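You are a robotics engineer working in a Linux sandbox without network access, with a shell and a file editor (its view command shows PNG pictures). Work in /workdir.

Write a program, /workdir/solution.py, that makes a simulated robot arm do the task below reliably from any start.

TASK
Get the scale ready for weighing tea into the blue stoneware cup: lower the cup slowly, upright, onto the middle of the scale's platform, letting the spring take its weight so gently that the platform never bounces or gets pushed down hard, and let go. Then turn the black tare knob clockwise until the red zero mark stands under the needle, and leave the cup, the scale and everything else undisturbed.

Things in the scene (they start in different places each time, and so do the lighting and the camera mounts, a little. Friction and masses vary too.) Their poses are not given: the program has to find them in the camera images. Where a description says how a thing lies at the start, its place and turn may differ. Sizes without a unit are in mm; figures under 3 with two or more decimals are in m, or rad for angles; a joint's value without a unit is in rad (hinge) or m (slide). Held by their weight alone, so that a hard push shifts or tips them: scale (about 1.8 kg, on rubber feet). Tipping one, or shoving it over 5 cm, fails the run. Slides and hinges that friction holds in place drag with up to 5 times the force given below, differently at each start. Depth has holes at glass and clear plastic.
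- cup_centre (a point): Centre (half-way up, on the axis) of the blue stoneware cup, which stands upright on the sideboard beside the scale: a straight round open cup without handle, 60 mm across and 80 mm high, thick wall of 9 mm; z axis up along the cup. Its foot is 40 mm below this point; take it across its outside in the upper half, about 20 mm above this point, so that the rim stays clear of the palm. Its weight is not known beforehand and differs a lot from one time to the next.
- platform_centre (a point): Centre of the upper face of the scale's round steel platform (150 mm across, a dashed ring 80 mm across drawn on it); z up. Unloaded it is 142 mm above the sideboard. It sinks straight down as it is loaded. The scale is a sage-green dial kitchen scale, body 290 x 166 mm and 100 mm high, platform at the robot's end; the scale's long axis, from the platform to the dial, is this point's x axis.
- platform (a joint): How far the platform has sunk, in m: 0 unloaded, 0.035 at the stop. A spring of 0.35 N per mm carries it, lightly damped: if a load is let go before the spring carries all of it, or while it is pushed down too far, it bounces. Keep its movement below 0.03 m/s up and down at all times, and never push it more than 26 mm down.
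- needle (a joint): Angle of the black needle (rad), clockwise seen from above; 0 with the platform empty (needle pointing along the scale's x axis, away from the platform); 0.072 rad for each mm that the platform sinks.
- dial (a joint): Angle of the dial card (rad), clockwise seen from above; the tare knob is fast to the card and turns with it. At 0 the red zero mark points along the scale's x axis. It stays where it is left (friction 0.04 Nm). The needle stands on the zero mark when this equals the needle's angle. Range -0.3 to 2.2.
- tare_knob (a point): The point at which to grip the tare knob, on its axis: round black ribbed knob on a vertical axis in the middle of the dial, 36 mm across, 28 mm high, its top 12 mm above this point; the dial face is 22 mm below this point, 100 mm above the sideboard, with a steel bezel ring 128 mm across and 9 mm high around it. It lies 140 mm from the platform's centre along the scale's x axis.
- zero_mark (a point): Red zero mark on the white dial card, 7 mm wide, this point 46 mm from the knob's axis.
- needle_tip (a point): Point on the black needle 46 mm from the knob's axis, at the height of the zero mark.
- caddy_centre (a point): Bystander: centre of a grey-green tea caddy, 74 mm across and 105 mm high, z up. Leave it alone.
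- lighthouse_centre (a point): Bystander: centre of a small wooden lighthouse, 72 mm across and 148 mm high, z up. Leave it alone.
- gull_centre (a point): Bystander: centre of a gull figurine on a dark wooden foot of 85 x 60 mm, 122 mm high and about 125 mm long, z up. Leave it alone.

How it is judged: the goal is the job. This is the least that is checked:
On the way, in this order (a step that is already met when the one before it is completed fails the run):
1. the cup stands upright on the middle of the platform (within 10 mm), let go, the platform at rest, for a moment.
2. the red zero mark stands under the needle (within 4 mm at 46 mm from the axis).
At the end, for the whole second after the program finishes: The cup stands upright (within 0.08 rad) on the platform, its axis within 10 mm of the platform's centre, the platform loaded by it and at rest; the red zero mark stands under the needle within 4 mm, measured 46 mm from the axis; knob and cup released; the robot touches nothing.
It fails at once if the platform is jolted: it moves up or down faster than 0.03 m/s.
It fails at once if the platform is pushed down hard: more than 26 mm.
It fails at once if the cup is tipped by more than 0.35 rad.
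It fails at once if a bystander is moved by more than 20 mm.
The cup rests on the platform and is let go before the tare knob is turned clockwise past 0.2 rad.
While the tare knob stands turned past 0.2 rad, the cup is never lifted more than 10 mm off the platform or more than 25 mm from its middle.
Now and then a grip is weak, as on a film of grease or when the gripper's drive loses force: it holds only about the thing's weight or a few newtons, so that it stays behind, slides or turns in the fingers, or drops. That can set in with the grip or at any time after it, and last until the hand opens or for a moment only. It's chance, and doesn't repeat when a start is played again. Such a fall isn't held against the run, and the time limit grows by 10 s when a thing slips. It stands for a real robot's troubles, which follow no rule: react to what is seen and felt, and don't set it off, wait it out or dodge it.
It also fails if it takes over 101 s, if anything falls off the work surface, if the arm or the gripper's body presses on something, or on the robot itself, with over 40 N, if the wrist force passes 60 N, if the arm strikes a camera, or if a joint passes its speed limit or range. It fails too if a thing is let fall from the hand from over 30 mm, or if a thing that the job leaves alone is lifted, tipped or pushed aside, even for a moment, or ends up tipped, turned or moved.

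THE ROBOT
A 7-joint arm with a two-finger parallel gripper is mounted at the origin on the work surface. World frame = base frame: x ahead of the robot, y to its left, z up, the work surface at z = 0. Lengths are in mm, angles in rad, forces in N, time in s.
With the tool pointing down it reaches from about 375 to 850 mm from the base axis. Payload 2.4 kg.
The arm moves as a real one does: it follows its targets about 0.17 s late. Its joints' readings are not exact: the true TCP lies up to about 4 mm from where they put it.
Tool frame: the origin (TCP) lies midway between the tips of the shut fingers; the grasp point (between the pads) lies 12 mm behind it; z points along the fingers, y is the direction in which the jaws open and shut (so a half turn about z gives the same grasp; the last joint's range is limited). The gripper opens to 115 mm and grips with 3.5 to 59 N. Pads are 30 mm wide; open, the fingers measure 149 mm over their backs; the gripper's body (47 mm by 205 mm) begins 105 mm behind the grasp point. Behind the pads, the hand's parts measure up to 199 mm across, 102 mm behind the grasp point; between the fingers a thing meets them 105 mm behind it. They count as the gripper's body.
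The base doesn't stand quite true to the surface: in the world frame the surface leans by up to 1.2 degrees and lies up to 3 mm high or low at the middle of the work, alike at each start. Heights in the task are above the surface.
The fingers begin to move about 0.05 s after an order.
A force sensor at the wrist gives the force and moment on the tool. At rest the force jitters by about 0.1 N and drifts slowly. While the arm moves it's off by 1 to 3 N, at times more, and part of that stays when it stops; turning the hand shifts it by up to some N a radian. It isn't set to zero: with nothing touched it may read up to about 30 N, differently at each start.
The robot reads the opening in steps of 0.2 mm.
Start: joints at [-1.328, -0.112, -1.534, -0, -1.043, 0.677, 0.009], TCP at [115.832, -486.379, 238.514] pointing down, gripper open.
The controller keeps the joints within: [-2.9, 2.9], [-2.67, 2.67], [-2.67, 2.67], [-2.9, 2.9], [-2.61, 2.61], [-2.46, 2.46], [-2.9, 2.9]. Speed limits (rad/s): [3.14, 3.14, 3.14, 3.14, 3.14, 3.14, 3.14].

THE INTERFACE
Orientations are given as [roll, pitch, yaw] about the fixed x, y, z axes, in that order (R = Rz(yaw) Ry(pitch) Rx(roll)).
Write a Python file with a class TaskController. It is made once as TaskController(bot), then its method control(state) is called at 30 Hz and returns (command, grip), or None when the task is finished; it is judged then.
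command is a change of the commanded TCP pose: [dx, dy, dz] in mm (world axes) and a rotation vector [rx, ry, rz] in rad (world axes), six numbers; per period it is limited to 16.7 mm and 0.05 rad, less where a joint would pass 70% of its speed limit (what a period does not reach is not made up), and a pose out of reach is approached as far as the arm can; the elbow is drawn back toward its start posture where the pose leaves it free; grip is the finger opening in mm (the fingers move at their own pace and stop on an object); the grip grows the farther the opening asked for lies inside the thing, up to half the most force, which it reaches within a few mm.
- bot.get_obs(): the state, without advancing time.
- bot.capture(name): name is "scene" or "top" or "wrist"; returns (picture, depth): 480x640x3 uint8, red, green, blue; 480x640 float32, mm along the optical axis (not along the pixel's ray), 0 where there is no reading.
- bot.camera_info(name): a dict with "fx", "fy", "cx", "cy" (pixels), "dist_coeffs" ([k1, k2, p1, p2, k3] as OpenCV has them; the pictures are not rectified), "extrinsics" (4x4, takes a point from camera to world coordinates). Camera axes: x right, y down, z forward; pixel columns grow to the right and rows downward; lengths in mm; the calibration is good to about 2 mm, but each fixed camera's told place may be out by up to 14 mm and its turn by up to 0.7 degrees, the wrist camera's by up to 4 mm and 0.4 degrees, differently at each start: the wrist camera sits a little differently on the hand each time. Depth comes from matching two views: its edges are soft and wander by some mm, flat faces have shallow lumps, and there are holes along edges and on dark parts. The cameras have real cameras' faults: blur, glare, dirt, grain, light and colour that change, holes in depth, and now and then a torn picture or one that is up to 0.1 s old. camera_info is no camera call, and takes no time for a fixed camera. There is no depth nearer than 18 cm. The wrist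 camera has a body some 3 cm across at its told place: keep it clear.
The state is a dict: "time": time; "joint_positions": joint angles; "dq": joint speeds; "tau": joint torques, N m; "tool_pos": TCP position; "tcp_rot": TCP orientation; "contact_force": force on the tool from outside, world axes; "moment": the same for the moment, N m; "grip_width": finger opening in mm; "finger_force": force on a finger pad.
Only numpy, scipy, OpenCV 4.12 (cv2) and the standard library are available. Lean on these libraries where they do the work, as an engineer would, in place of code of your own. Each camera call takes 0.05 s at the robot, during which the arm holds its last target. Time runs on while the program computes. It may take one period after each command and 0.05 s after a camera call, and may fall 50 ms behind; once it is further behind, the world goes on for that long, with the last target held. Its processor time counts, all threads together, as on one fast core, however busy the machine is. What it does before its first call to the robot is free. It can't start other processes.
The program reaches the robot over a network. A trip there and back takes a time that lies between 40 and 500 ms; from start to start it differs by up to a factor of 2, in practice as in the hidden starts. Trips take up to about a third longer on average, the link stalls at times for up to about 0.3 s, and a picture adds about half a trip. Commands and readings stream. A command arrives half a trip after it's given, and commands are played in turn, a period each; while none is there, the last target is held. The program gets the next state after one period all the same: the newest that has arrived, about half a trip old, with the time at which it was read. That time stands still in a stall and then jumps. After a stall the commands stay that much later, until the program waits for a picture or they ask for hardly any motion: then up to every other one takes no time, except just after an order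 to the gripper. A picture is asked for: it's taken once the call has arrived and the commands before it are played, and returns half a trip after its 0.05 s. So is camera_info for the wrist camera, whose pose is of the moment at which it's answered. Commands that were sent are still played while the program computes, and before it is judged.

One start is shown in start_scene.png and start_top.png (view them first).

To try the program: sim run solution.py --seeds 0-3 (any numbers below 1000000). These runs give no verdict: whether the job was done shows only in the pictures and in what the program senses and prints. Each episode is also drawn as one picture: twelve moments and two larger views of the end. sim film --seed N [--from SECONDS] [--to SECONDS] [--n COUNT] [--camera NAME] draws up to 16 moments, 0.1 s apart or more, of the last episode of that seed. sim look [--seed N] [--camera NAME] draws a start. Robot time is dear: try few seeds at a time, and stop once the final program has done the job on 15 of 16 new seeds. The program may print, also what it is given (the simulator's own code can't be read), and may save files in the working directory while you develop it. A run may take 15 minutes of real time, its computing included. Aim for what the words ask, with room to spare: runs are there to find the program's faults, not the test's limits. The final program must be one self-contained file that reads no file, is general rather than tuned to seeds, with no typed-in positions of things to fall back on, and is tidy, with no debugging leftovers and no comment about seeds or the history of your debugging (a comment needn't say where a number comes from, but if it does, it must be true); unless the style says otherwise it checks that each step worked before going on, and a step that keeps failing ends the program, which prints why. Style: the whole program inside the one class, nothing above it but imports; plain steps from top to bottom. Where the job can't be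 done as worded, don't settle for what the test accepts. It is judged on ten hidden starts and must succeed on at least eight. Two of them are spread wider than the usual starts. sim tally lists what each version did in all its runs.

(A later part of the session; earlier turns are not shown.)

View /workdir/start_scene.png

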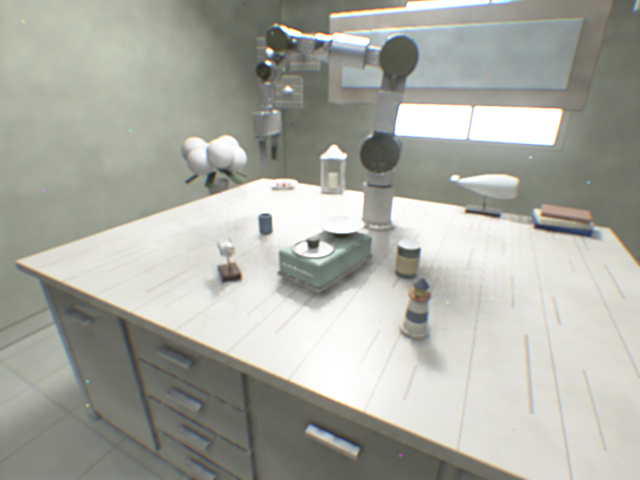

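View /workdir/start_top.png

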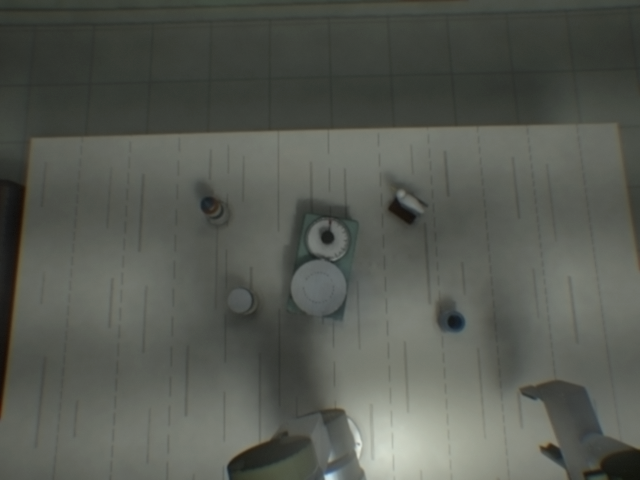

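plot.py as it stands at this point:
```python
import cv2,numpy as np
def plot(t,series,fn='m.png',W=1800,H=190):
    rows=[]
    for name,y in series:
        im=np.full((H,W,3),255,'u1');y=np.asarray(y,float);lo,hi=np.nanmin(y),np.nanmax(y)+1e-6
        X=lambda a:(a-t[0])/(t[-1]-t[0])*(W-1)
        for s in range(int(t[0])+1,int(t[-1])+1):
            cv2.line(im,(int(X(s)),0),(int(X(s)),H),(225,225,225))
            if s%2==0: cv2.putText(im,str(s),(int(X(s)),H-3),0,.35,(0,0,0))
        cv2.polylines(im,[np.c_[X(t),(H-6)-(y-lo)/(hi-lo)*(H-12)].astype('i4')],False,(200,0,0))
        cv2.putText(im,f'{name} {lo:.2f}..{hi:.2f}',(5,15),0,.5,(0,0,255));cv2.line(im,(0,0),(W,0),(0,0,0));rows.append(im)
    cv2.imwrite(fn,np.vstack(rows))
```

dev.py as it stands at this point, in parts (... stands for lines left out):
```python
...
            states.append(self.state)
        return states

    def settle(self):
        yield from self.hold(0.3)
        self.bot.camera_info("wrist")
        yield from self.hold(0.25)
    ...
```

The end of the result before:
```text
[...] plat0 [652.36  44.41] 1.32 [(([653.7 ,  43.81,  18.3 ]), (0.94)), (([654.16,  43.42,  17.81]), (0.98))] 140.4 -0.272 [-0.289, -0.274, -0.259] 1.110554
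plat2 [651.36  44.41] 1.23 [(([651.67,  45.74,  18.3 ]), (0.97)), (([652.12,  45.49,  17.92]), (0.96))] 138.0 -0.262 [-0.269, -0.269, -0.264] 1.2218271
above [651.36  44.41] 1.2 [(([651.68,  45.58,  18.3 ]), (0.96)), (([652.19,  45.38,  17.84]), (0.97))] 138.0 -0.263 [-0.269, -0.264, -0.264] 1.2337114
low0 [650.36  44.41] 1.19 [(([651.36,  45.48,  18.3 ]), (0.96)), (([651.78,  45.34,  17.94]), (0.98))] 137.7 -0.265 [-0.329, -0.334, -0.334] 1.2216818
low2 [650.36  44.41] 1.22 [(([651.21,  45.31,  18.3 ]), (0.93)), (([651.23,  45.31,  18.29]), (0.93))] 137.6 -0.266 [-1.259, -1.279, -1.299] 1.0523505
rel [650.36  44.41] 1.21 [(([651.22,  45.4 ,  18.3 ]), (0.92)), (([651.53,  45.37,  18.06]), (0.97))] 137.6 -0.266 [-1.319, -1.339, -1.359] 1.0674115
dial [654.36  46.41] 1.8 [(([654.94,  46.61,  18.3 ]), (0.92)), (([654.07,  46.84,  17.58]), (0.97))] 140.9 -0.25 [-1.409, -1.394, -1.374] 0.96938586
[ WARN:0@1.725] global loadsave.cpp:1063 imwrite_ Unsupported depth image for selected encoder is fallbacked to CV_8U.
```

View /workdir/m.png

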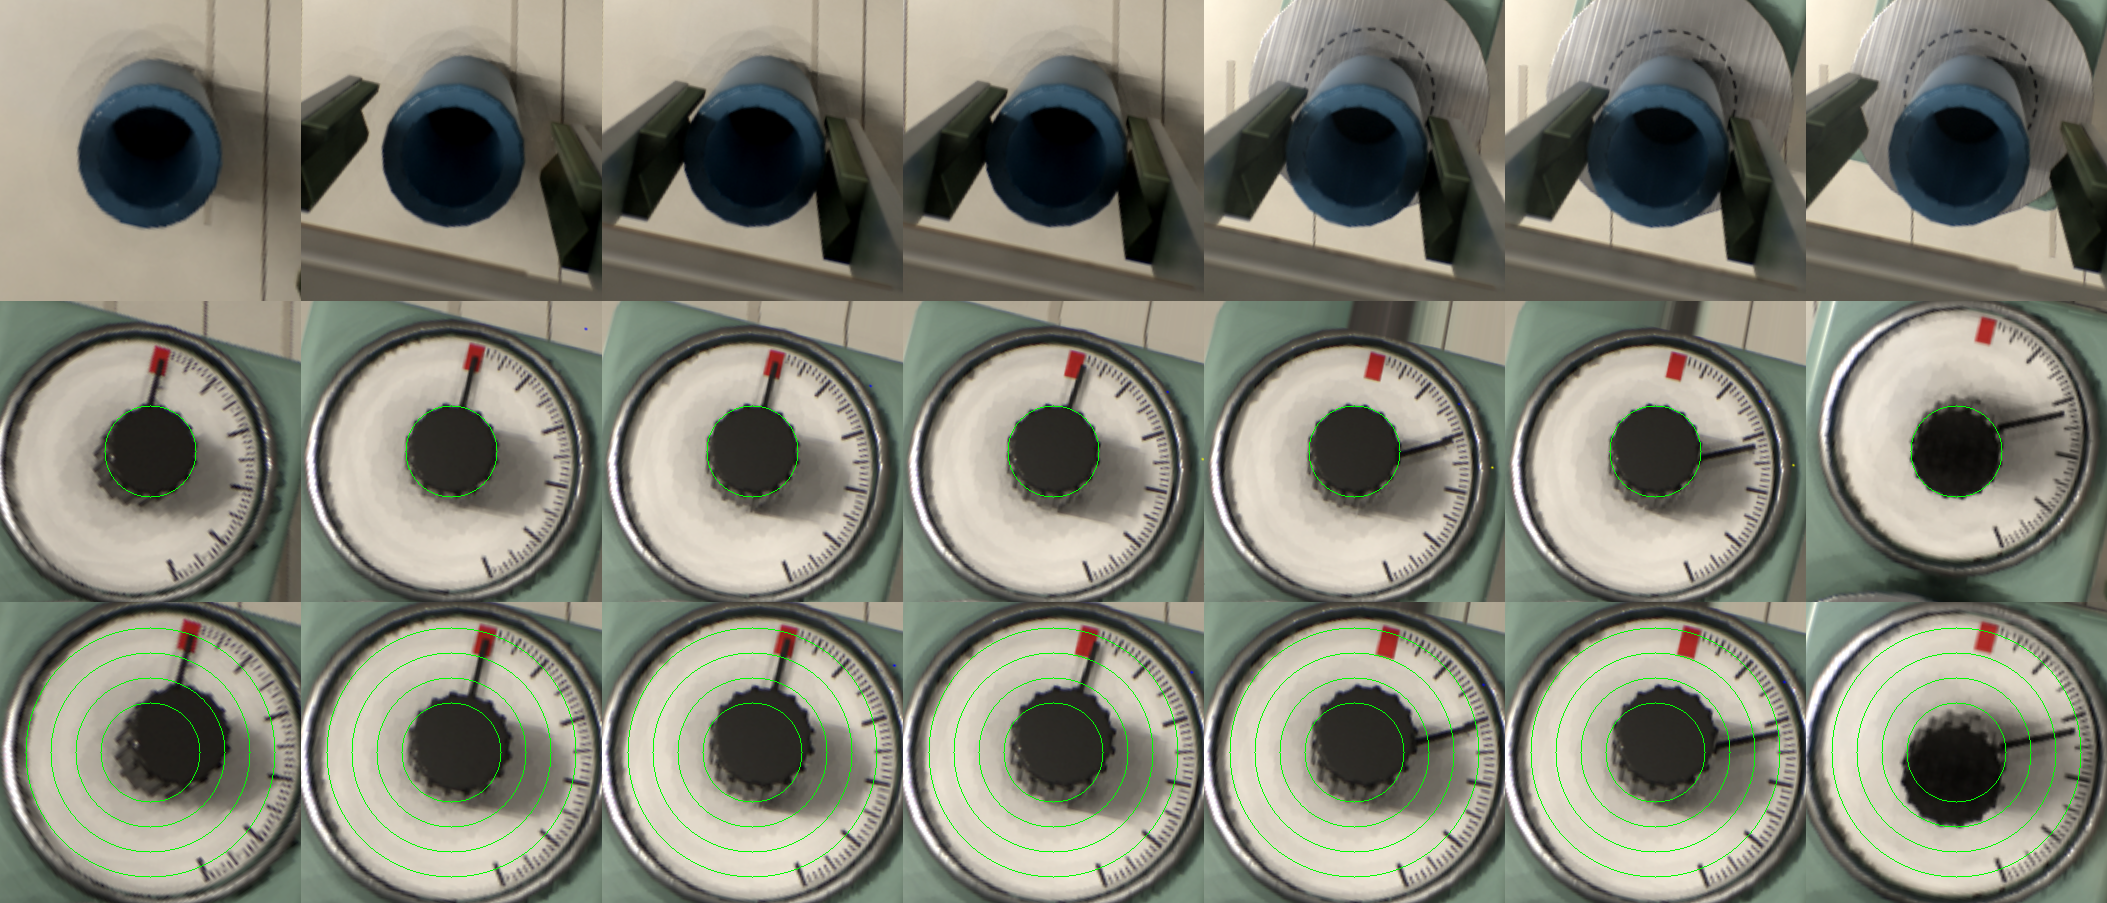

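```bash
cd /workdir; cat > solution.py <<'E'
import cv2
import numpy as np
from scipy import ndimage
from scipy.optimize import least_squares
from scipy.spatial.transform import Rotation


class TaskController:
    """Stands the cup on the spring scale and tares the scale.

    The steps are generators that yield one motion command per period and raise
    RuntimeError when a check fails. Places are in mm in the sideboard's frame (z = 0 on
    its surface). The hand always points down; its heading is the direction, seen from
    above, from the fingers to the wrist camera.
    """

    RATE = 30.0
    OPEN = 115.0
    TRAVEL_Z = 255.0

    PLATFORM_Z = 142.0
    RING_RADIUS = 40.0
    SPRING = 0.35            # N per mm
    NEEDLE_GAIN = 0.072      # rad per mm
    DEEPEST_SINK = 23.0

    CUP_HEIGHT = 80.0
    CUP_WIDTH = 60.0
    CUP_GRIP_Z = 48.0        # finger tips above the cup's foot
    CUP_OPENING = 84.0
    CARRY_GAP = 32.0         # cup's foot above the platform while carried

    KNOB_DISTANCE = 140.0
    KNOB_WIDTH = 36.0
    KNOB_TOP_Z = 134.0
    KNOB_GRIP_Z = 114.0
    KNOB_VIEW_Z = 195.0
    NEEDLE_Z = 105.0
    CARD_Z = 101.5
    TARE_TOLERANCE = 0.025   # rad

    def __init__(self, bot):
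        self.bot = bot
        self.state = None
        self.grip = self.OPEN
        self.carrying = False
        self.tilt = Rotation.identity()
        self.origin = np.zeros(3)
        self.steps = self.job()

    def control(self, state):
        self.state = state
        try:
            return next(self.steps), self.grip
        except StopIteration:
            print("Done: the cup is on the scale and the scale is tared.")
        except RuntimeError as reason:
            print(f"Giving up: {reason}.")
        return None

    # ------------------------------------------------------------------ the job

    def job(self):
        self.read_setup()
        yield from self.retry(self.survey, 3)
        yield from self.retry(self.measure_platform, 2)
        yield from self.retry(self.calibrate_on_knob, 2)
        yield from self.retry(self.put_cup_on_platform, 4)
        yield from self.retry(self.tare, 4)

    def retry(self, step, tries):
        for _ in range(tries):
            try:
                return (yield from step())
            except RuntimeError as reason:
                print(f"{self.state['time']:.1f} s, {step.__name__}: {reason}")
                last = reason
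        raise RuntimeError(f"{step.__name__} failed {tries} times, last because {last}")

    def read_setup(self):
        """Notes the start pose, the lenses and how the wrist camera sits on the hand."""
        self.cameras = {name: self.bot.camera_info(name) for name in ("top", "wrist")}
        self.pos, self.rot = self.pose()
        self.heading = np.arctan2(*self.rot.apply([-1, 0, 0])[1::-1])
        self.home = (self.pos[:2], self.heading)
        wrist = np.asarray(self.cameras["wrist"]["extrinsics"])
        self.mount_pos = self.rot.inv().apply(wrist[:3, 3] - self.pos)
        self.mount_rot = self.rot.inv() * Rotation.from_matrix(wrist[:3, :3])

    def survey(self):
        """Rough places of the scale, the cup and the obstacles, from the top camera."""
        yield from self.hold(0.1)
        view = self.look("top")
        points, _ = self.cloud(view)
        points[:, 2] -= np.c_[points[:, :2], np.ones(len(points))] @ self.fit_surface(points)
        centre, self.axis = self.find_scale(points)
        self.platform = centre - self.KNOB_DISTANCE / 2 * self.unit(self.axis)
        self.cup, self.cup_foot = self.spot_cup(view, self.platform, 560), 0.0
        others = (points[:, 2] > 35) & (points[:, 2] < 180)
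        others &= np.linalg.norm(points[:, :2] - self.cup, axis=1) > 52
        self.obstacles = points[others]

    def measure_platform(self):
        """Takes the sideboard's plane as the frame, and finds the platform and the knob."""
        yield from self.go(self.platform, self.PLATFORM_Z + 85, self.axis, speed=420)
        a, b, c = self.fit_surface(self.cloud(self.look())[0])
        self.origin = self.origin + self.tilt.apply([0, 0, c])
        self.tilt = self.tilt * Rotation.align_vectors([[-a, -b, 1]], [[0, 0, 1]])[0]
        self.pos, self.rot = self.pose()
        self.platform = self.see(self.find_platform)
        self.platform_hand = self.rot
        self.knob = self.platform + self.KNOB_DISTANCE * self.unit(self.axis)
        self.knob = self.see(self.find_knob)

    def calibrate_on_knob(self):
        """The camera's mounting error turns with the hand; two headings tell it from the knob's place."""
        rows, seen = [], []
        for turn in (-0.7, 0.7):
            yield from self.go(self.knob, self.KNOB_VIEW_Z, self.axis + turn, spin=1.5)
            seen.append(self.see(self.find_knob))
            rows.append(np.c_[np.eye(2), self.pose()[1].as_matrix()[:2, :2]])
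        knob, error = np.linalg.solve(np.vstack(rows), np.hstack(seen)).reshape(2, 2)
        platform = self.platform - self.platform_hand.apply([*error, 0])[:2]
        if np.linalg.norm(error) > 10 or abs(np.linalg.norm(knob - platform) - self.KNOB_DISTANCE) > 5:
            raise RuntimeError("the knob and the platform do not fit together")
        self.mount_pos[:2] -= error
        self.knob, self.platform = knob, platform
        self.axis = np.arctan2(*(knob - platform)[::-1])

    def put_cup_on_platform(self):
        try:
            yield from self.locate_cup()
            if not self.cup_is_placed():
                weight = yield from self.pick_up_cup()
                yield from self.carry_cup()
                yield from self.lower_cup(weight)
                yield from self.release_cup()
                yield from self.locate_cup()
                if not self.cup_is_placed():
                    raise RuntimeError("the cup is not in the middle of the platform")
        except RuntimeError:
            yield from self.back_off()
            raise

    def locate_cup(self):
        """Looks down on the cup; finds its axis and the height of its foot."""
        if self.cup is None:
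            yield from self.search_for_cup()
        height = max(self.cup_foot + self.CUP_HEIGHT + 40, self.PLATFORM_Z + 35)
        if np.linalg.norm(self.cup - self.pos[:2]) > 30:
            yield from self.move(z=max(self.pos[2], height), speed=150)
        yield from self.go(self.cup, height, self.grasp_heading(), speed=300, spin=1.5)
        self.cup, self.cup_foot = self.see(self.find_cup)

    def cup_is_placed(self):
        return self.cup_foot > 110 and np.linalg.norm(self.cup - self.platform) < 6

    def grasp_heading(self):
        """The heading nearest the scale's axis that leaves room for the fingers."""
        if self.cup_foot > 110:
            return self.axis
        near = self.obstacles[np.linalg.norm(self.obstacles[:, :2] - self.cup, axis=1) < 200]
        reach = self.CUP_OPENING / 2 + np.interp(near[:, 2] - self.cup_foot - self.CUP_GRIP_Z, [0, 114], [17, 42])

        def merit(turn):
            along, across = (abs((near[:, :2] - self.cup) @ self.unit(self.axis + turn + k))
                             for k in (0, np.pi / 2))
            room = np.hypot(np.maximum(along - 20, 0), np.maximum(across - reach, 0))
            return room.min(initial=30) - 4 * abs(turn)

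        return self.axis + max(np.linspace(-1.6, 1.6, 17), key=merit)

    def pick_up_cup(self):
        """Grips the cup, lifts it a little and returns its weight."""
        on_spring = self.cup_foot > 110
        self.grip_z = self.cup_foot + self.CUP_GRIP_Z
        self.grip = self.CUP_OPENING
        yield from self.move(self.cup)
        # Arriving from below spares the spring the jerk with which the arm reverses.
        yield from self.move(z=self.grip_z - 5 * on_spring, speed=140)
        yield from self.go(z=self.grip_z, speed=20)
        empty = yield from self.vertical_force()
        yield from self.close_on(self.CUP_WIDTH)
        self.carrying = True
        self.rim_in_hand = self.see(self.find_held_rim)
        rise = self.PLATFORM_Z - self.cup_foot if on_spring else 0.0
        yield from self.go(z=self.grip_z + rise + 9, speed=7 if on_spring else 20)
        weight = empty - (yield from self.vertical_force())
        if weight < 0.7 or self.cup_slip() > 2.5:
            yield from self.go(z=self.grip_z + rise * 0.1, speed=7 if on_spring else 30)
            yield from self.release_cup()
            raise RuntimeError("the cup slipped as it was lifted")
        return weight

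    def carry_cup(self):
        yield from self.move(z=self.PLATFORM_Z + self.CARRY_GAP + self.CUP_GRIP_Z, speed=200)
        yield from self.go(self.platform, heading=self.axis, speed=250)

    def lower_cup(self, weight):
        """Goes down in stages until the needle shows that the spring carries the weight."""
        wanted = min(weight / self.SPRING, self.DEEPEST_SINK)
        touch_z = self.PLATFORM_Z + self.CUP_GRIP_Z + self.cup_slip()
        hanging = yield from self.vertical_force(0.3)

        def spring_bears(share):
            return lambda: self.state["contact_force"][2] > hanging + share * weight + 1.0

        yield from self.move(z=min(touch_z + 7, self.pos[2]), speed=14, until=spring_bears(0.2))
        step = self.pos[2] - touch_z + 0.6 * wanted
        for _ in range(6):
            yield from self.go(z=self.pos[2] - step, speed=7, until=spring_bears(1.0))
            sink = self.see(self.read_sink)
            if sink > wanted - 0.5:
                self.cup, self.cup_foot = self.platform, self.PLATFORM_Z - sink
                return
            step = wanted - sink if sink > 0.7 else 0.7 * wanted
        raise RuntimeError("the spring does not take the cup's weight")

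    def release_cup(self):
        """Lets the grip fade, so that what load is left passes to the spring gradually."""
        self.carrying = False
        width = self.state["grip_width"]
        self.grip = width - 0.4
        yield from self.hold(0.2)
        while self.grip < width + 2.0 and (self.state["finger_force"] > 0.1 or self.grip < width + 0.3):
            self.grip += (0.6 if self.state["finger_force"] > 16 else 0.22) / self.RATE
            yield np.zeros(6)
        yield from self.open_to(self.CUP_OPENING)

    def back_off(self):
        """After a mishap: lets go of nothing from a height, and clears the view."""
        if self.carrying:
            raise RuntimeError("the cup is still in the hand")
        yield from self.open_to(self.OPEN)
        yield from self.go(z=max(self.pos[2], self.TRAVEL_Z + 40), speed=200)
        self.cup = None

    def search_for_cup(self):
        """Finds a cup that got away: from where the hand is, else with the top camera."""
        try:
            view = self.look()
            self.cup, self.cup_foot = self.cup_in_depth(view, self.spot_cup(view, self.pos[:2], 300))
        except RuntimeError:
            yield from self.go(self.home[0], heading=self.home[1], speed=420)
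            view = self.look("top")
            self.cup, self.cup_foot = self.cup_in_depth(view, self.spot_cup(view, self.platform, 560))

    def tare(self):
        """Turns the knob by the angle from the zero mark to the needle, and checks the result."""
        yield from self.move(self.knob)
        self.grip = self.OPEN
        yield from self.go(z=self.KNOB_VIEW_Z, speed=150)
        self.knob, turn = self.see(self.read_dial)
        self.grip = self.KNOB_WIDTH + 20
        yield from self.move(self.knob, heading=self.axis + turn / 2)
        yield from self.go(z=self.KNOB_GRIP_Z, speed=100)
        try:
            yield from self.close_on(self.KNOB_WIDTH)
            yield from self.go(heading=self.heading - turn, spin=0.7)
            rest = self.see(lambda view: self.tare_error(view, self.knob))
            if self.TARE_TOLERANCE / 2 < abs(rest) < 0.15:
                yield from self.go(heading=self.heading - rest, spin=0.2)
        except RuntimeError as reason:
            print(f"At the knob: {reason}")
        yield from self.open_to(self.KNOB_WIDTH + 20)
        yield from self.move(z=self.KNOB_VIEW_Z, speed=150)
        yield from self.open_to(self.OPEN)
        yield from self.settle()
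        self.knob, rest = self.see(self.read_dial)
        if abs(rest) > self.TARE_TOLERANCE:
            raise RuntimeError(f"the zero mark is {rest:.3f} rad from the needle")

    # ------------------------------------------------------------------ arm and gripper

    def pose(self):
        """The TCP's measured place and orientation."""
        back = self.tilt.inv()
        return (back.apply(self.state["tool_pos"] - self.origin),
                back * Rotation.from_euler("xyz", self.state["tcp_rot"]))

    def move(self, xy=None, z=None, heading=None, speed=250.0, spin=1.0, until=None):
        """Smooth move along an arc about the base; speed and spin are the peak rates."""
        start, start_rot = self.pos, self.rot
        goal = np.r_[start[:2] if xy is None else xy, start[2] if z is None else z]
        if heading is not None:
            self.heading = heading
        goal_rot = Rotation.from_euler("xyz", [np.pi, 0.0, self.heading + np.pi])
        turn = (goal_rot * start_rot.inv()).as_rotvec()
        length, angle = np.linalg.norm(goal - start), np.linalg.norm(turn)
        duration = max(1.5 * length / speed, 1.5 * angle / spin, np.sqrt(length / 120), np.sqrt(angle))
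        a, b = complex(*start[:2]), complex(*goal[:2])
        for t in np.linspace(0, 1, int(duration * self.RATE) + 2)[1:]:
            if until is not None and until():
                return
            u = t * t * (3 - 2 * t)
            c = a * (b / a) ** u
            pos = np.array([c.real, c.imag, start[2] + u * (goal[2] - start[2])])
            rot = Rotation.from_rotvec(u * turn) * start_rot
            command = self.tilt.apply([pos - self.pos, (rot * self.rot.inv()).as_rotvec()]).ravel()
            self.pos, self.rot = pos, rot
            yield command
            self.check_cup_held()

    def settle(self):
        """Waits for the arm to arrive and stand still; returns whether it is where it was sent."""
        deadline = self.state["time"] + 1.6
        recent = []
        while True:
            yield from self.hold(1 / self.RATE)
            now, (pos, rot) = self.state["time"], self.pose()
            error = np.r_[pos - self.pos, 100 * (rot * self.rot.inv()).as_rotvec()]
            recent.append((now, error))
            before = [e for t, e in recent if t < now - 0.15]
            still = bool(before) and abs(error - before[-1]).max() < 0.15
            arrived = abs(error).max() < 0.7
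            if still and (arrived or now > deadline) or now > deadline + 2:
                return arrived

    def go(self, *target, **manner):
        yield from self.move(*target, **manner)
        yield from self.settle()

    def hold(self, seconds):
        states = []
        for _ in range(round(seconds * self.RATE)):
            yield np.zeros(6)
            self.check_cup_held()
            states.append(self.state)
        return states

    def vertical_force(self, seconds=0.8):
        states = yield from self.hold(seconds)
        return np.mean([state["contact_force"][2] for state in states])

    def close_on(self, width):
        """Closes gently on a thing of the given width and checks that it is there."""
        for self.grip in np.linspace(width + 8, width - 5, 30):
            yield np.zeros(6)
        for _ in range(45):
            yield from self.hold(1 / self.RATE)
            if abs(self.state["grip_width"] - width) < 3 and self.state["finger_force"] > 20:
                yield from self.hold(0.2)
                return
        raise RuntimeError(f"no firm grip (opening {self.state['grip_width']:.1f} mm, "
                           f"{self.state['finger_force']:.1f} N)")

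    def open_to(self, width):
        self.grip = width
        for _ in range(90):
            yield np.zeros(6)
            if self.state["grip_width"] > width - 5:
                return
        raise RuntimeError("the hand does not open")

    def check_cup_held(self):
        if self.carrying and self.state["grip_width"] < self.CUP_WIDTH - 3:
            self.carrying = False
            raise RuntimeError("the cup slipped out of the hand")

    # ------------------------------------------------------------------ finding things

    def see(self, finder):
        """Applies a finder to a wrist picture, taking another if the picture is no good."""
        for _ in range(2):
            try:
                return finder(self.look())
            except RuntimeError:
                continue
        return finder(self.look())

    def find_scale(self, points):
        """Centre and direction of the rectangle that best covers what is as high as the scale."""
        cell = 8.0
        edges = np.arange(-1000, 1001, cell)
        high, low = (np.histogram2d(*points[chosen, :2].T, [edges, edges])[0]
                     for chosen in ((points[:, 2] > 80) & (points[:, 2] < 160), points[:, 2] < 40))
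        evidence = np.sign(high - low).astype(np.float32)
        xy = self.grid(0, 192, cell)
        fits = []
        for angle in np.radians(np.arange(-90, 90, 3)):
            along, across = abs(xy @ self.unit(angle)), abs(xy @ self.unit(angle + np.pi / 2))
            body, border = (along < 145) & (across < 83), (along < 165) & (across < 103)
            score = cv2.filter2D(evidence, -1, (2.0 * body - border).astype(np.float32)) / border.sum()
            fits.append((score.max(), np.unravel_index(score.argmax(), score.shape), angle))
        score, index, angle = max(fits)
        if score < 0.4:
            raise RuntimeError("the scale is not to be seen")
        centre = edges[list(index)] + cell / 2
        return centre, angle

    def find_platform(self, view):
        """Centre of the dashed ring."""
        lines = cv2.morphologyEx(np.log(view["rgb"].mean(2) + 5), cv2.MORPH_BLACKHAT, np.ones((5, 5)))
        centre, _ = self.search(view, lines, self.platform, self.PLATFORM_Z, 50, (39, 41), (43, 47), 1)
        centre, share = self.fit_circle(view, lines, centre, self.PLATFORM_Z, self.RING_RADIUS, np.pi, edge=False)
        if share < 0.3:
            raise RuntimeError("the platform's ring is not to be seen")
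        return centre

    def find_knob(self, view):
        """Axis of the knob, from the far outline of its top."""
        red = view["rgb"][..., 0]
        centre, _ = self.search(view, -np.log(red + 10), self.knob, self.KNOB_TOP_Z, 25, (0, 17), (22, 30), 1)
        centre, share = self.fit_circle(view, np.sqrt(red), centre, self.KNOB_TOP_Z, self.KNOB_WIDTH / 2, 1.7)
        if share < 0.6:
            raise RuntimeError("the knob is not to be seen")
        return centre

    def spot_cup(self, view, around, span):
        """Rough place of the bluest patch of the cup's size."""
        xy, score = self.search(view, self.blueness(view), around, 70, span, (0, 28), (55, 70), 5)
        if score < 0.12:
            raise RuntimeError("the cup is not to be seen")
        return xy

    def cup_in_depth(self, view, spot):
        """Rough axis and foot height of the blue thing that is seen at the spot."""
        points, (v, u) = self.cloud(view, 1)
        rays = points - view["pos"]
        crossing = view["pos"][:2] + rays[:, :2] * (70 - view["pos"][2]) / rays[:, 2:]
        points = points[(self.blueness(view)[v, u] > 0.15) & (np.linalg.norm(crossing - spot, axis=1) < 80)]
        if len(points) < 30:
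            raise RuntimeError("there is no depth on the cup")
        top = np.percentile(points[:, 2], 92)
        rim = points[points[:, 2] > top - 10, :2]
        return np.percentile(rim, [3, 97], axis=0).mean(0), top - self.CUP_HEIGHT

    def find_cup(self, view):
        """Axis and foot height of the upright cup, from its rim."""
        blue = self.blueness(view)
        rim_z = self.cup_foot + self.CUP_HEIGHT
        if self.cup_foot < 40:
            points, _ = self.cloud(view)
            rim_z = self.fit_surface(points) @ [*self.cup, 1] + self.CUP_HEIGHT
        centre, _ = self.search(view, blue, self.cup, rim_z, 50, (0, 30), (34, 42), 1)
        centre, share = self.fit_circle(view, -blue, centre, rim_z, self.CUP_WIDTH / 2 - 1.5, 1.7, free=True)
        if share < 0.7:
            raise RuntimeError("no upright cup is to be seen")
        return centre, rim_z - self.CUP_HEIGHT

    def find_held_rim(self, view):
        """How far toward the camera the held cup's rim appears from the hand's axis."""
        pos, _ = self.pose()
        blue, rim_z = self.blueness(view), pos[2] + self.CUP_HEIGHT - self.CUP_GRIP_Z
        radius = self.CUP_WIDTH / 2 - 1.5
        centre, share = self.fit_circle(view, -blue, pos[:2] + 5 * self.unit(self.heading), rim_z, radius, 0.9,
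                                        windows=(12, 3))
        if share < 0.5:
            raise RuntimeError("the cup is not to be seen in the hand")
        return (centre - pos[:2]) @ self.unit(self.heading)

    def cup_slip(self):
        """How far the cup has slid down in the fingers, from the parallax of its rim."""
        shift = self.see(self.find_held_rim) - self.rim_in_hand
        ahead = np.linalg.norm(self.mount_pos[:2]) + self.CUP_WIDTH / 2
        above = -self.mount_pos[2] - (self.CUP_HEIGHT - self.CUP_GRIP_Z)
        return max(above * shift / (ahead - shift), 0.0)

    def needle_angle(self, view, knob, radii):
        """Direction of the thin dark line on the dial, clockwise from the scale's axis."""
        angles = np.arange(-0.5, 2.4, 0.005)
        red = self.sample(view, np.log(view["rgb"][..., 0] + 10),
                          self.polar(knob, self.axis - angles, radii), self.NEEDLE_Z)
        line = ndimage.gaussian_filter1d(np.median(ndimage.grey_closing(red, (41, 1)) - red, axis=1), 4)
        if line.max() < 0.25:
            raise RuntimeError("the needle is not to be seen")
        return angles[line.argmax()]

    def mark_angle(self, view, knob):
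        """Direction of the red mark, midway between its sides, clockwise from the scale's axis."""
        angles = np.arange(-0.6, 2.5, 0.005)
        rgb = self.sample(view, view["rgb"], self.polar(knob, self.axis - angles, np.arange(42.0, 51.0)), self.CARD_Z)
        rgb = rgb / np.median(rgb, axis=(0, 1))
        redness = ndimage.gaussian_filter1d((rgb[..., 0] - rgb[..., 1:].mean(-1)).mean(1), 2)
        if redness.max() < 0.08:
            raise RuntimeError("the zero mark is not to be seen")
        red = angles[(redness > 0.4 * redness.max()) & (abs(angles - angles[redness.argmax()]) < 0.2)]
        return (red[0] + red[-1]) / 2

    def read_sink(self, view):
        return self.needle_angle(view, self.find_knob(view), np.arange(31.0, 43.0)) / self.NEEDLE_GAIN

    def tare_error(self, view, knob):
        """The clockwise turn that brings the zero mark under the needle."""
        return self.needle_angle(view, knob, np.arange(29.0, 41.0)) - self.mark_angle(view, knob)

    def read_dial(self, view):
        knob = self.find_knob(view)
        return knob, self.tare_error(view, knob)

    # ------------------------------------------------------------------ pictures and geometry

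    def look(self, name="wrist"):
        """A picture with the camera's pose; the arm must be at rest."""
        picture, depth = self.bot.capture(name)
        self.state = self.bot.get_obs()
        info = self.cameras[name]
        if name == "wrist":
            pos, rot = self.pose()
            pos, rot = pos + rot.apply(self.mount_pos), rot * self.mount_rot
        else:
            told, back = np.asarray(info["extrinsics"]), self.tilt.inv()
            pos, rot = back.apply(told[:3, 3] - self.origin), back * Rotation.from_matrix(told[:3, :3])
        matrix = np.array([[info["fx"], 0, info["cx"]], [0, info["fy"], info["cy"]], [0, 0, 1]])
        return {"rgb": picture.astype(np.float32), "depth": depth, "pos": pos, "rot": rot,
                "matrix": matrix, "dist": np.asarray(info["dist_coeffs"], float)}

    def cloud(self, view, step=2):
        """The points that have depth, and their pixels' rows and columns."""
        v, u = (step * index for index in np.nonzero(view["depth"][::step, ::step]))
        rays = cv2.undistortPoints(np.c_[u, v].astype(np.float32)[:, None], view["matrix"], view["dist"])[:, 0]
        local = np.c_[rays, np.ones(len(u))] * view["depth"][v, u, None]
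        return view["rot"].apply(local) + view["pos"], (v, u)

    def fit_surface(self, points):
        """The sideboard's plane z = a x + b y + c."""
        points = points[(abs(points[:, 2]) < 45) & (points[:, 0] > 150) & (np.hypot(*points[:, :2].T) < 850)]
        if len(points) < 1000:
            raise RuntimeError("the sideboard is not to be seen")
        terms = np.c_[points[:, :2], np.ones(len(points))]
        keep = np.ones(len(points), bool)
        for _ in range(6):
            plane = np.linalg.lstsq(terms[keep], points[keep, 2], rcond=None)[0]
            error = abs(terms @ plane - points[:, 2])
            keep = error < 3.5 * np.median(error)
        return plane

    def blueness(self, view):
        """Blue against red, with the light's colour taken out."""
        rgb = cv2.GaussianBlur(view["rgb"], (0, 0), 1.0)
        rgb /= np.median(rgb[140:340:4, ::4], axis=(0, 1)) + 1
        return (rgb[..., 2] - rgb[..., 0]) / (rgb[..., 2] + rgb[..., 0] + 0.1)

    def sample(self, view, image, xy, z):
        """The image's values at a 2-D array of places on the level plane at height z."""
        points = np.dstack([xy, np.full(xy.shape[:2], z)]).reshape(-1, 3)
        local = view["rot"].inv().apply(points - view["pos"])
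        pixels = cv2.projectPoints(local, np.zeros(3), np.zeros(3), view["matrix"], view["dist"])[0]
        return cv2.remap(image, pixels.reshape(xy.shape).astype(np.float32), None, cv2.INTER_LINEAR)

    def search(self, view, image, guess, z, span, inner, outer, cell):
        """Where, within span of the guess, the image is highest in one band of radii against another."""
        xy = self.grid(guess, span + outer[1], cell)
        radius = np.linalg.norm(self.grid(0, outer[1], cell), axis=-1)
        plus, minus = ((radius >= low) & (radius <= high) for low, high in (inner, outer))
        kernel = (plus / plus.sum() - minus / minus.sum()).astype(np.float32)
        score = cv2.matchTemplate(self.sample(view, image, xy, z), kernel, cv2.TM_CCORR)
        i, j = np.unravel_index(score.argmax(), score.shape)
        return xy[i + len(radius) // 2, j + len(radius) // 2], score.max()

    def fit_circle(self, view, image, centre, z, radius, half_arc, edge=True, free=False, windows=(6, 3)):
        """Fits a level circle to an outward rise (or a ridge) on its side away from the camera.

        Returns the centre and the share of the arc that bears the fit out.
        """
        away = np.arctan2(*(centre - view["pos"][:2])[::-1])
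        angles = away + np.linspace(-half_arc, half_arc, 120)
        for window in windows:
            xy = self.polar(centre, angles, radius + np.arange(-window, window + 0.1, 0.2))
            response = ndimage.gaussian_filter1d(self.sample(view, image, xy, z), 3, axis=1, order=int(edge))
            strength = response.max(1)
            points = xy[np.arange(len(xy)), response.argmax(1)][strength > 0.4 * np.percentile(strength, 75)]
            if len(points) < 10:
                return centre, 0.0
            fit = least_squares(lambda c: np.linalg.norm(points - c[:2], axis=1) - radius - free * c[2],
                                np.r_[centre, 0.0], loss="cauchy", f_scale=0.8)
            centre = fit.x[:2]
        return centre, np.sum(abs(fit.fun) < 1.2) / len(angles)

    def grid(self, centre, span, cell):
        ticks = np.arange(-span, span + cell / 2, cell)
        return np.stack(np.meshgrid(ticks, ticks, indexing="ij"), -1) + centre

    def polar(self, centre, angles, radii):
        return centre + self.unit(angles).T[:, None] * radii[:, None]

    def unit(self, angle):
        return np.array([np.cos(angle), np.sin(angle)])
E
python3 - <<'E'
s=open('solution.py').read()
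s=s.replace('''        yield from self.go(self.platform, self.PLATFORM_Z + 85, self.axis, speed=420)
''','''        yield from self.move(self.platform, self.PLATFORM_Z + 85, self.axis, speed=420)
        yield from self.settle(slack=8.0)
        yield from self.hold(0.3)
''').replace('''def settle(self):
        """Waits for the arm to arrive and stand still; returns whether it is where it was sent."""''','''def settle(self, slack=0.7):
        """Waits for the arm to arrive and stand still."""''').replace("max() < 0.7\n","max() < slack\n").replace("return arrived","return")
open('solution.py','w').write(s)
E
cat > tail.py <<'E'


import pickle, os, inspect
np.set_printoptions(precision=3, suppress=True, linewidth=200)
_Base = TaskController
class TaskController(_Base):
    def __init__(self, bot):
        super().__init__(bot); self.L = []; self.n = 0; self.tag = None; self.ev = []
    def control(self, state):
        if self.tag is None:
            self.tag = 'd/r%d' % (1 + max([int(x[1:]) for x in os.listdir('d') if x[0] == 'r'] + [0])); os.makedirs(self.tag); print(self.tag)
        r = super().control(state)
        self.L.append((state, self.grip, self.pose()[0], self.pos.copy(), self.heading))
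        if r is None or len(self.L) % 150 == 0: pickle.dump(self.L, open(self.tag + '/log.pk', 'wb'))
        return r
    def look(self, name='wrist'):
        v = super().look(name); self.n += 1
        pickle.dump(dict(v, rgb=v['rgb'].astype('u1'), depth=v['depth'].astype('f2'), state=self.state, me={k: getattr(self, k, None) for k in 'platform knob axis cup cup_foot heading pos tilt origin mount_pos'.split()}), open(f'{self.tag}/v{self.n:02d}.pk', 'wb'))
        return v
def _f(x):
    if isinstance(x, tuple): return ' '.join(_f(y) for y in x)
    return '' if x is None else str(np.round(x, 3))
def _wrap(name):
    f = getattr(_Base, name)
    def out(self, r): print(f"{self.state['time']:.1f} v{self.n} {name} {_f(r)}" + (f" q={self.q}" if getattr(self, 'q', None) else '')); self.q = None
    if inspect.isgeneratorfunction(f):
        def g(self, *a, **k):
            r = yield from f(self, *a, **k); out(self, r); return r
    else:
        def g(self, *a, **k):
            try: r = f(self, *a, **k)
            except RuntimeError as e: print('  !', name, self.n, e, getattr(self, 'q', None)); raise
            out(self, r); return r
    g.__name__ = name; setattr(TaskController, name, g)
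for _n in 'find_scale spot_cup find_platform find_knob find_cup cup_in_depth cup_slip read_sink tare_error pick_up_cup release_cup grasp_heading'.split(): _wrap(_n)
def _fc(self, *a, **k):
    r = _Base.fit_circle(self, *a, **k); self.q = round(float(r[1]), 2); return r
TaskController.fit_circle = _fc
def _cal(self):
    m = self.mount_pos.copy(); yield from _Base.calibrate_on_knob(self)
    print('cal', self.mount_pos - m, self.platform, self.knob, np.linalg.norm(self.knob - self.platform).round(2))
_cal.__name__ = 'cal'; TaskController.calibrate_on_knob = _cal
def _low(self, w):
    print('wanted', round(w / .35, 2)); yield from _Base.lower_cup(self, w)
TaskController.lower_cup = _low
def _rel(self, *a):
    yield from _Base.release_cup(self, *a)
    if self.pos[2] > 150: self.read_sink(self.look())
TaskController.release_cup = _rel
E
cat solution.py tail.py > dev.py; sim run dev.py --seeds 3
```

```text
seed 3: ran (53.02 s, 0.4 s of it while the program computed)
  peaks (forces smoothed over 0.04 s; joint_speed as a share of its limit): {'wrist_N': 5.42, 'joint_speed': 0.46}
  printed:
    d/r1
    0.5 v1 find_scale [588.  20.] 0.052
    0.5 v1 spot_cup [383.096 311.336]
    5.1 v3 find_platform [523.032  25.348] q=0.56
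    5.4 v4 find_knob [662.772  30.751] q=0.93
    8.6 v5 find_knob [662.893  32.269] q=1.0
    11.0 v6 find_knob [663.411  31.736] q=1.0
    cal [-0.434  0.379  0.   ] [523.446  25.749] [663.469  32.31 ] 140.18
    11.1 v6 grasp_heading 0.047
    14.8 v7 find_cup [390.552 321.612] -1.245 q=1.0
    22.0 v9 cup_slip 0.075 q=0.99
    22.0 v9 pick_up_cup 3.331
    wanted 9.52
    26.1 v10 cup_slip 0.437 q=1.0
    32.5 v11 find_knob [662.92   30.915] q=0.95
    32.5 v11 read_sink 5.486
    34.1 v12 find_knob [662.812  30.991] q=0.93
    34.1 v12 read_sink 9.444
    37.6 v13 find_knob [662.841  30.99 ] q=0.95
    37.6 v13 read_sink 8.889
    37.6 v13 grasp_heading 0.047
    39.7 v14 find_cup [523.435  25.662] 132.556 q=1.0
    42.5 v15 find_knob [663.284  32.447] q=1.0
    42.5 v15 tare_error 0.535
    48.2 v16 tare_error 0.015
    51.6 v17 find_knob [663.986  32.458] q=0.97
    51.6 v17 tare_error -0.008
    Done: the cup is on the scale and the scale is tared.
seed 3 drawn, picture: /workdir/pics/film_12_3.png
1 run
```

View /workdir/pics/film_12_3.png

```bash
cd /workdir; cat > pl.py <<'E'
import pickle,sys,numpy as np,cv2,glob
from plot import plot
r=sys.argv[1];L=pickle.load(open(f'd/{r}/log.pk','rb'))
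t=np.array([l[0]['time'] for l in L]);a,b=map(float,sys.argv[2:4]);_,ix=np.unique(t,return_index=True);L=[L[i] for i in ix if a<=t[i]<=b]
g=lambda k:np.array([l[0][k] for l in L]);t=g('time');F=g('contact_force');P=np.array([l[2] for l in L])
plot(t,[('fz',F[:,2]),('fx',F[:,0]),('fy',F[:,1]),('mz',g('moment')[:,2]),('z',P[:,2]),('vz',np.clip(np.gradient(P[:,2],t),-30,30)),('ff',g('finger_force')),('w',np.clip(g('grip_width'),30,66))],H=150)
ims=[cv2.putText(pickle.load(open(f,'rb'))['rgb'][:360,80:560,::-1].copy(),f[-6:-3],(5,20),0,.7,(0,0,255),2) for f in sorted(glob.glob(f'd/{r}/v*'))]
ims+=[ims[0]*0]*(-len(ims)%5)
cv2.imwrite('m2.png',cv2.resize(np.vstack([np.hstack(ims[i:i+5]) for i in range(0,len(ims),5)]),None,fx=.8,fy=.8,interpolation=cv2.INTER_AREA))
E
python3 pl.py r1 16 53
```

View /workdir/m.png

View /workdir/m2.png

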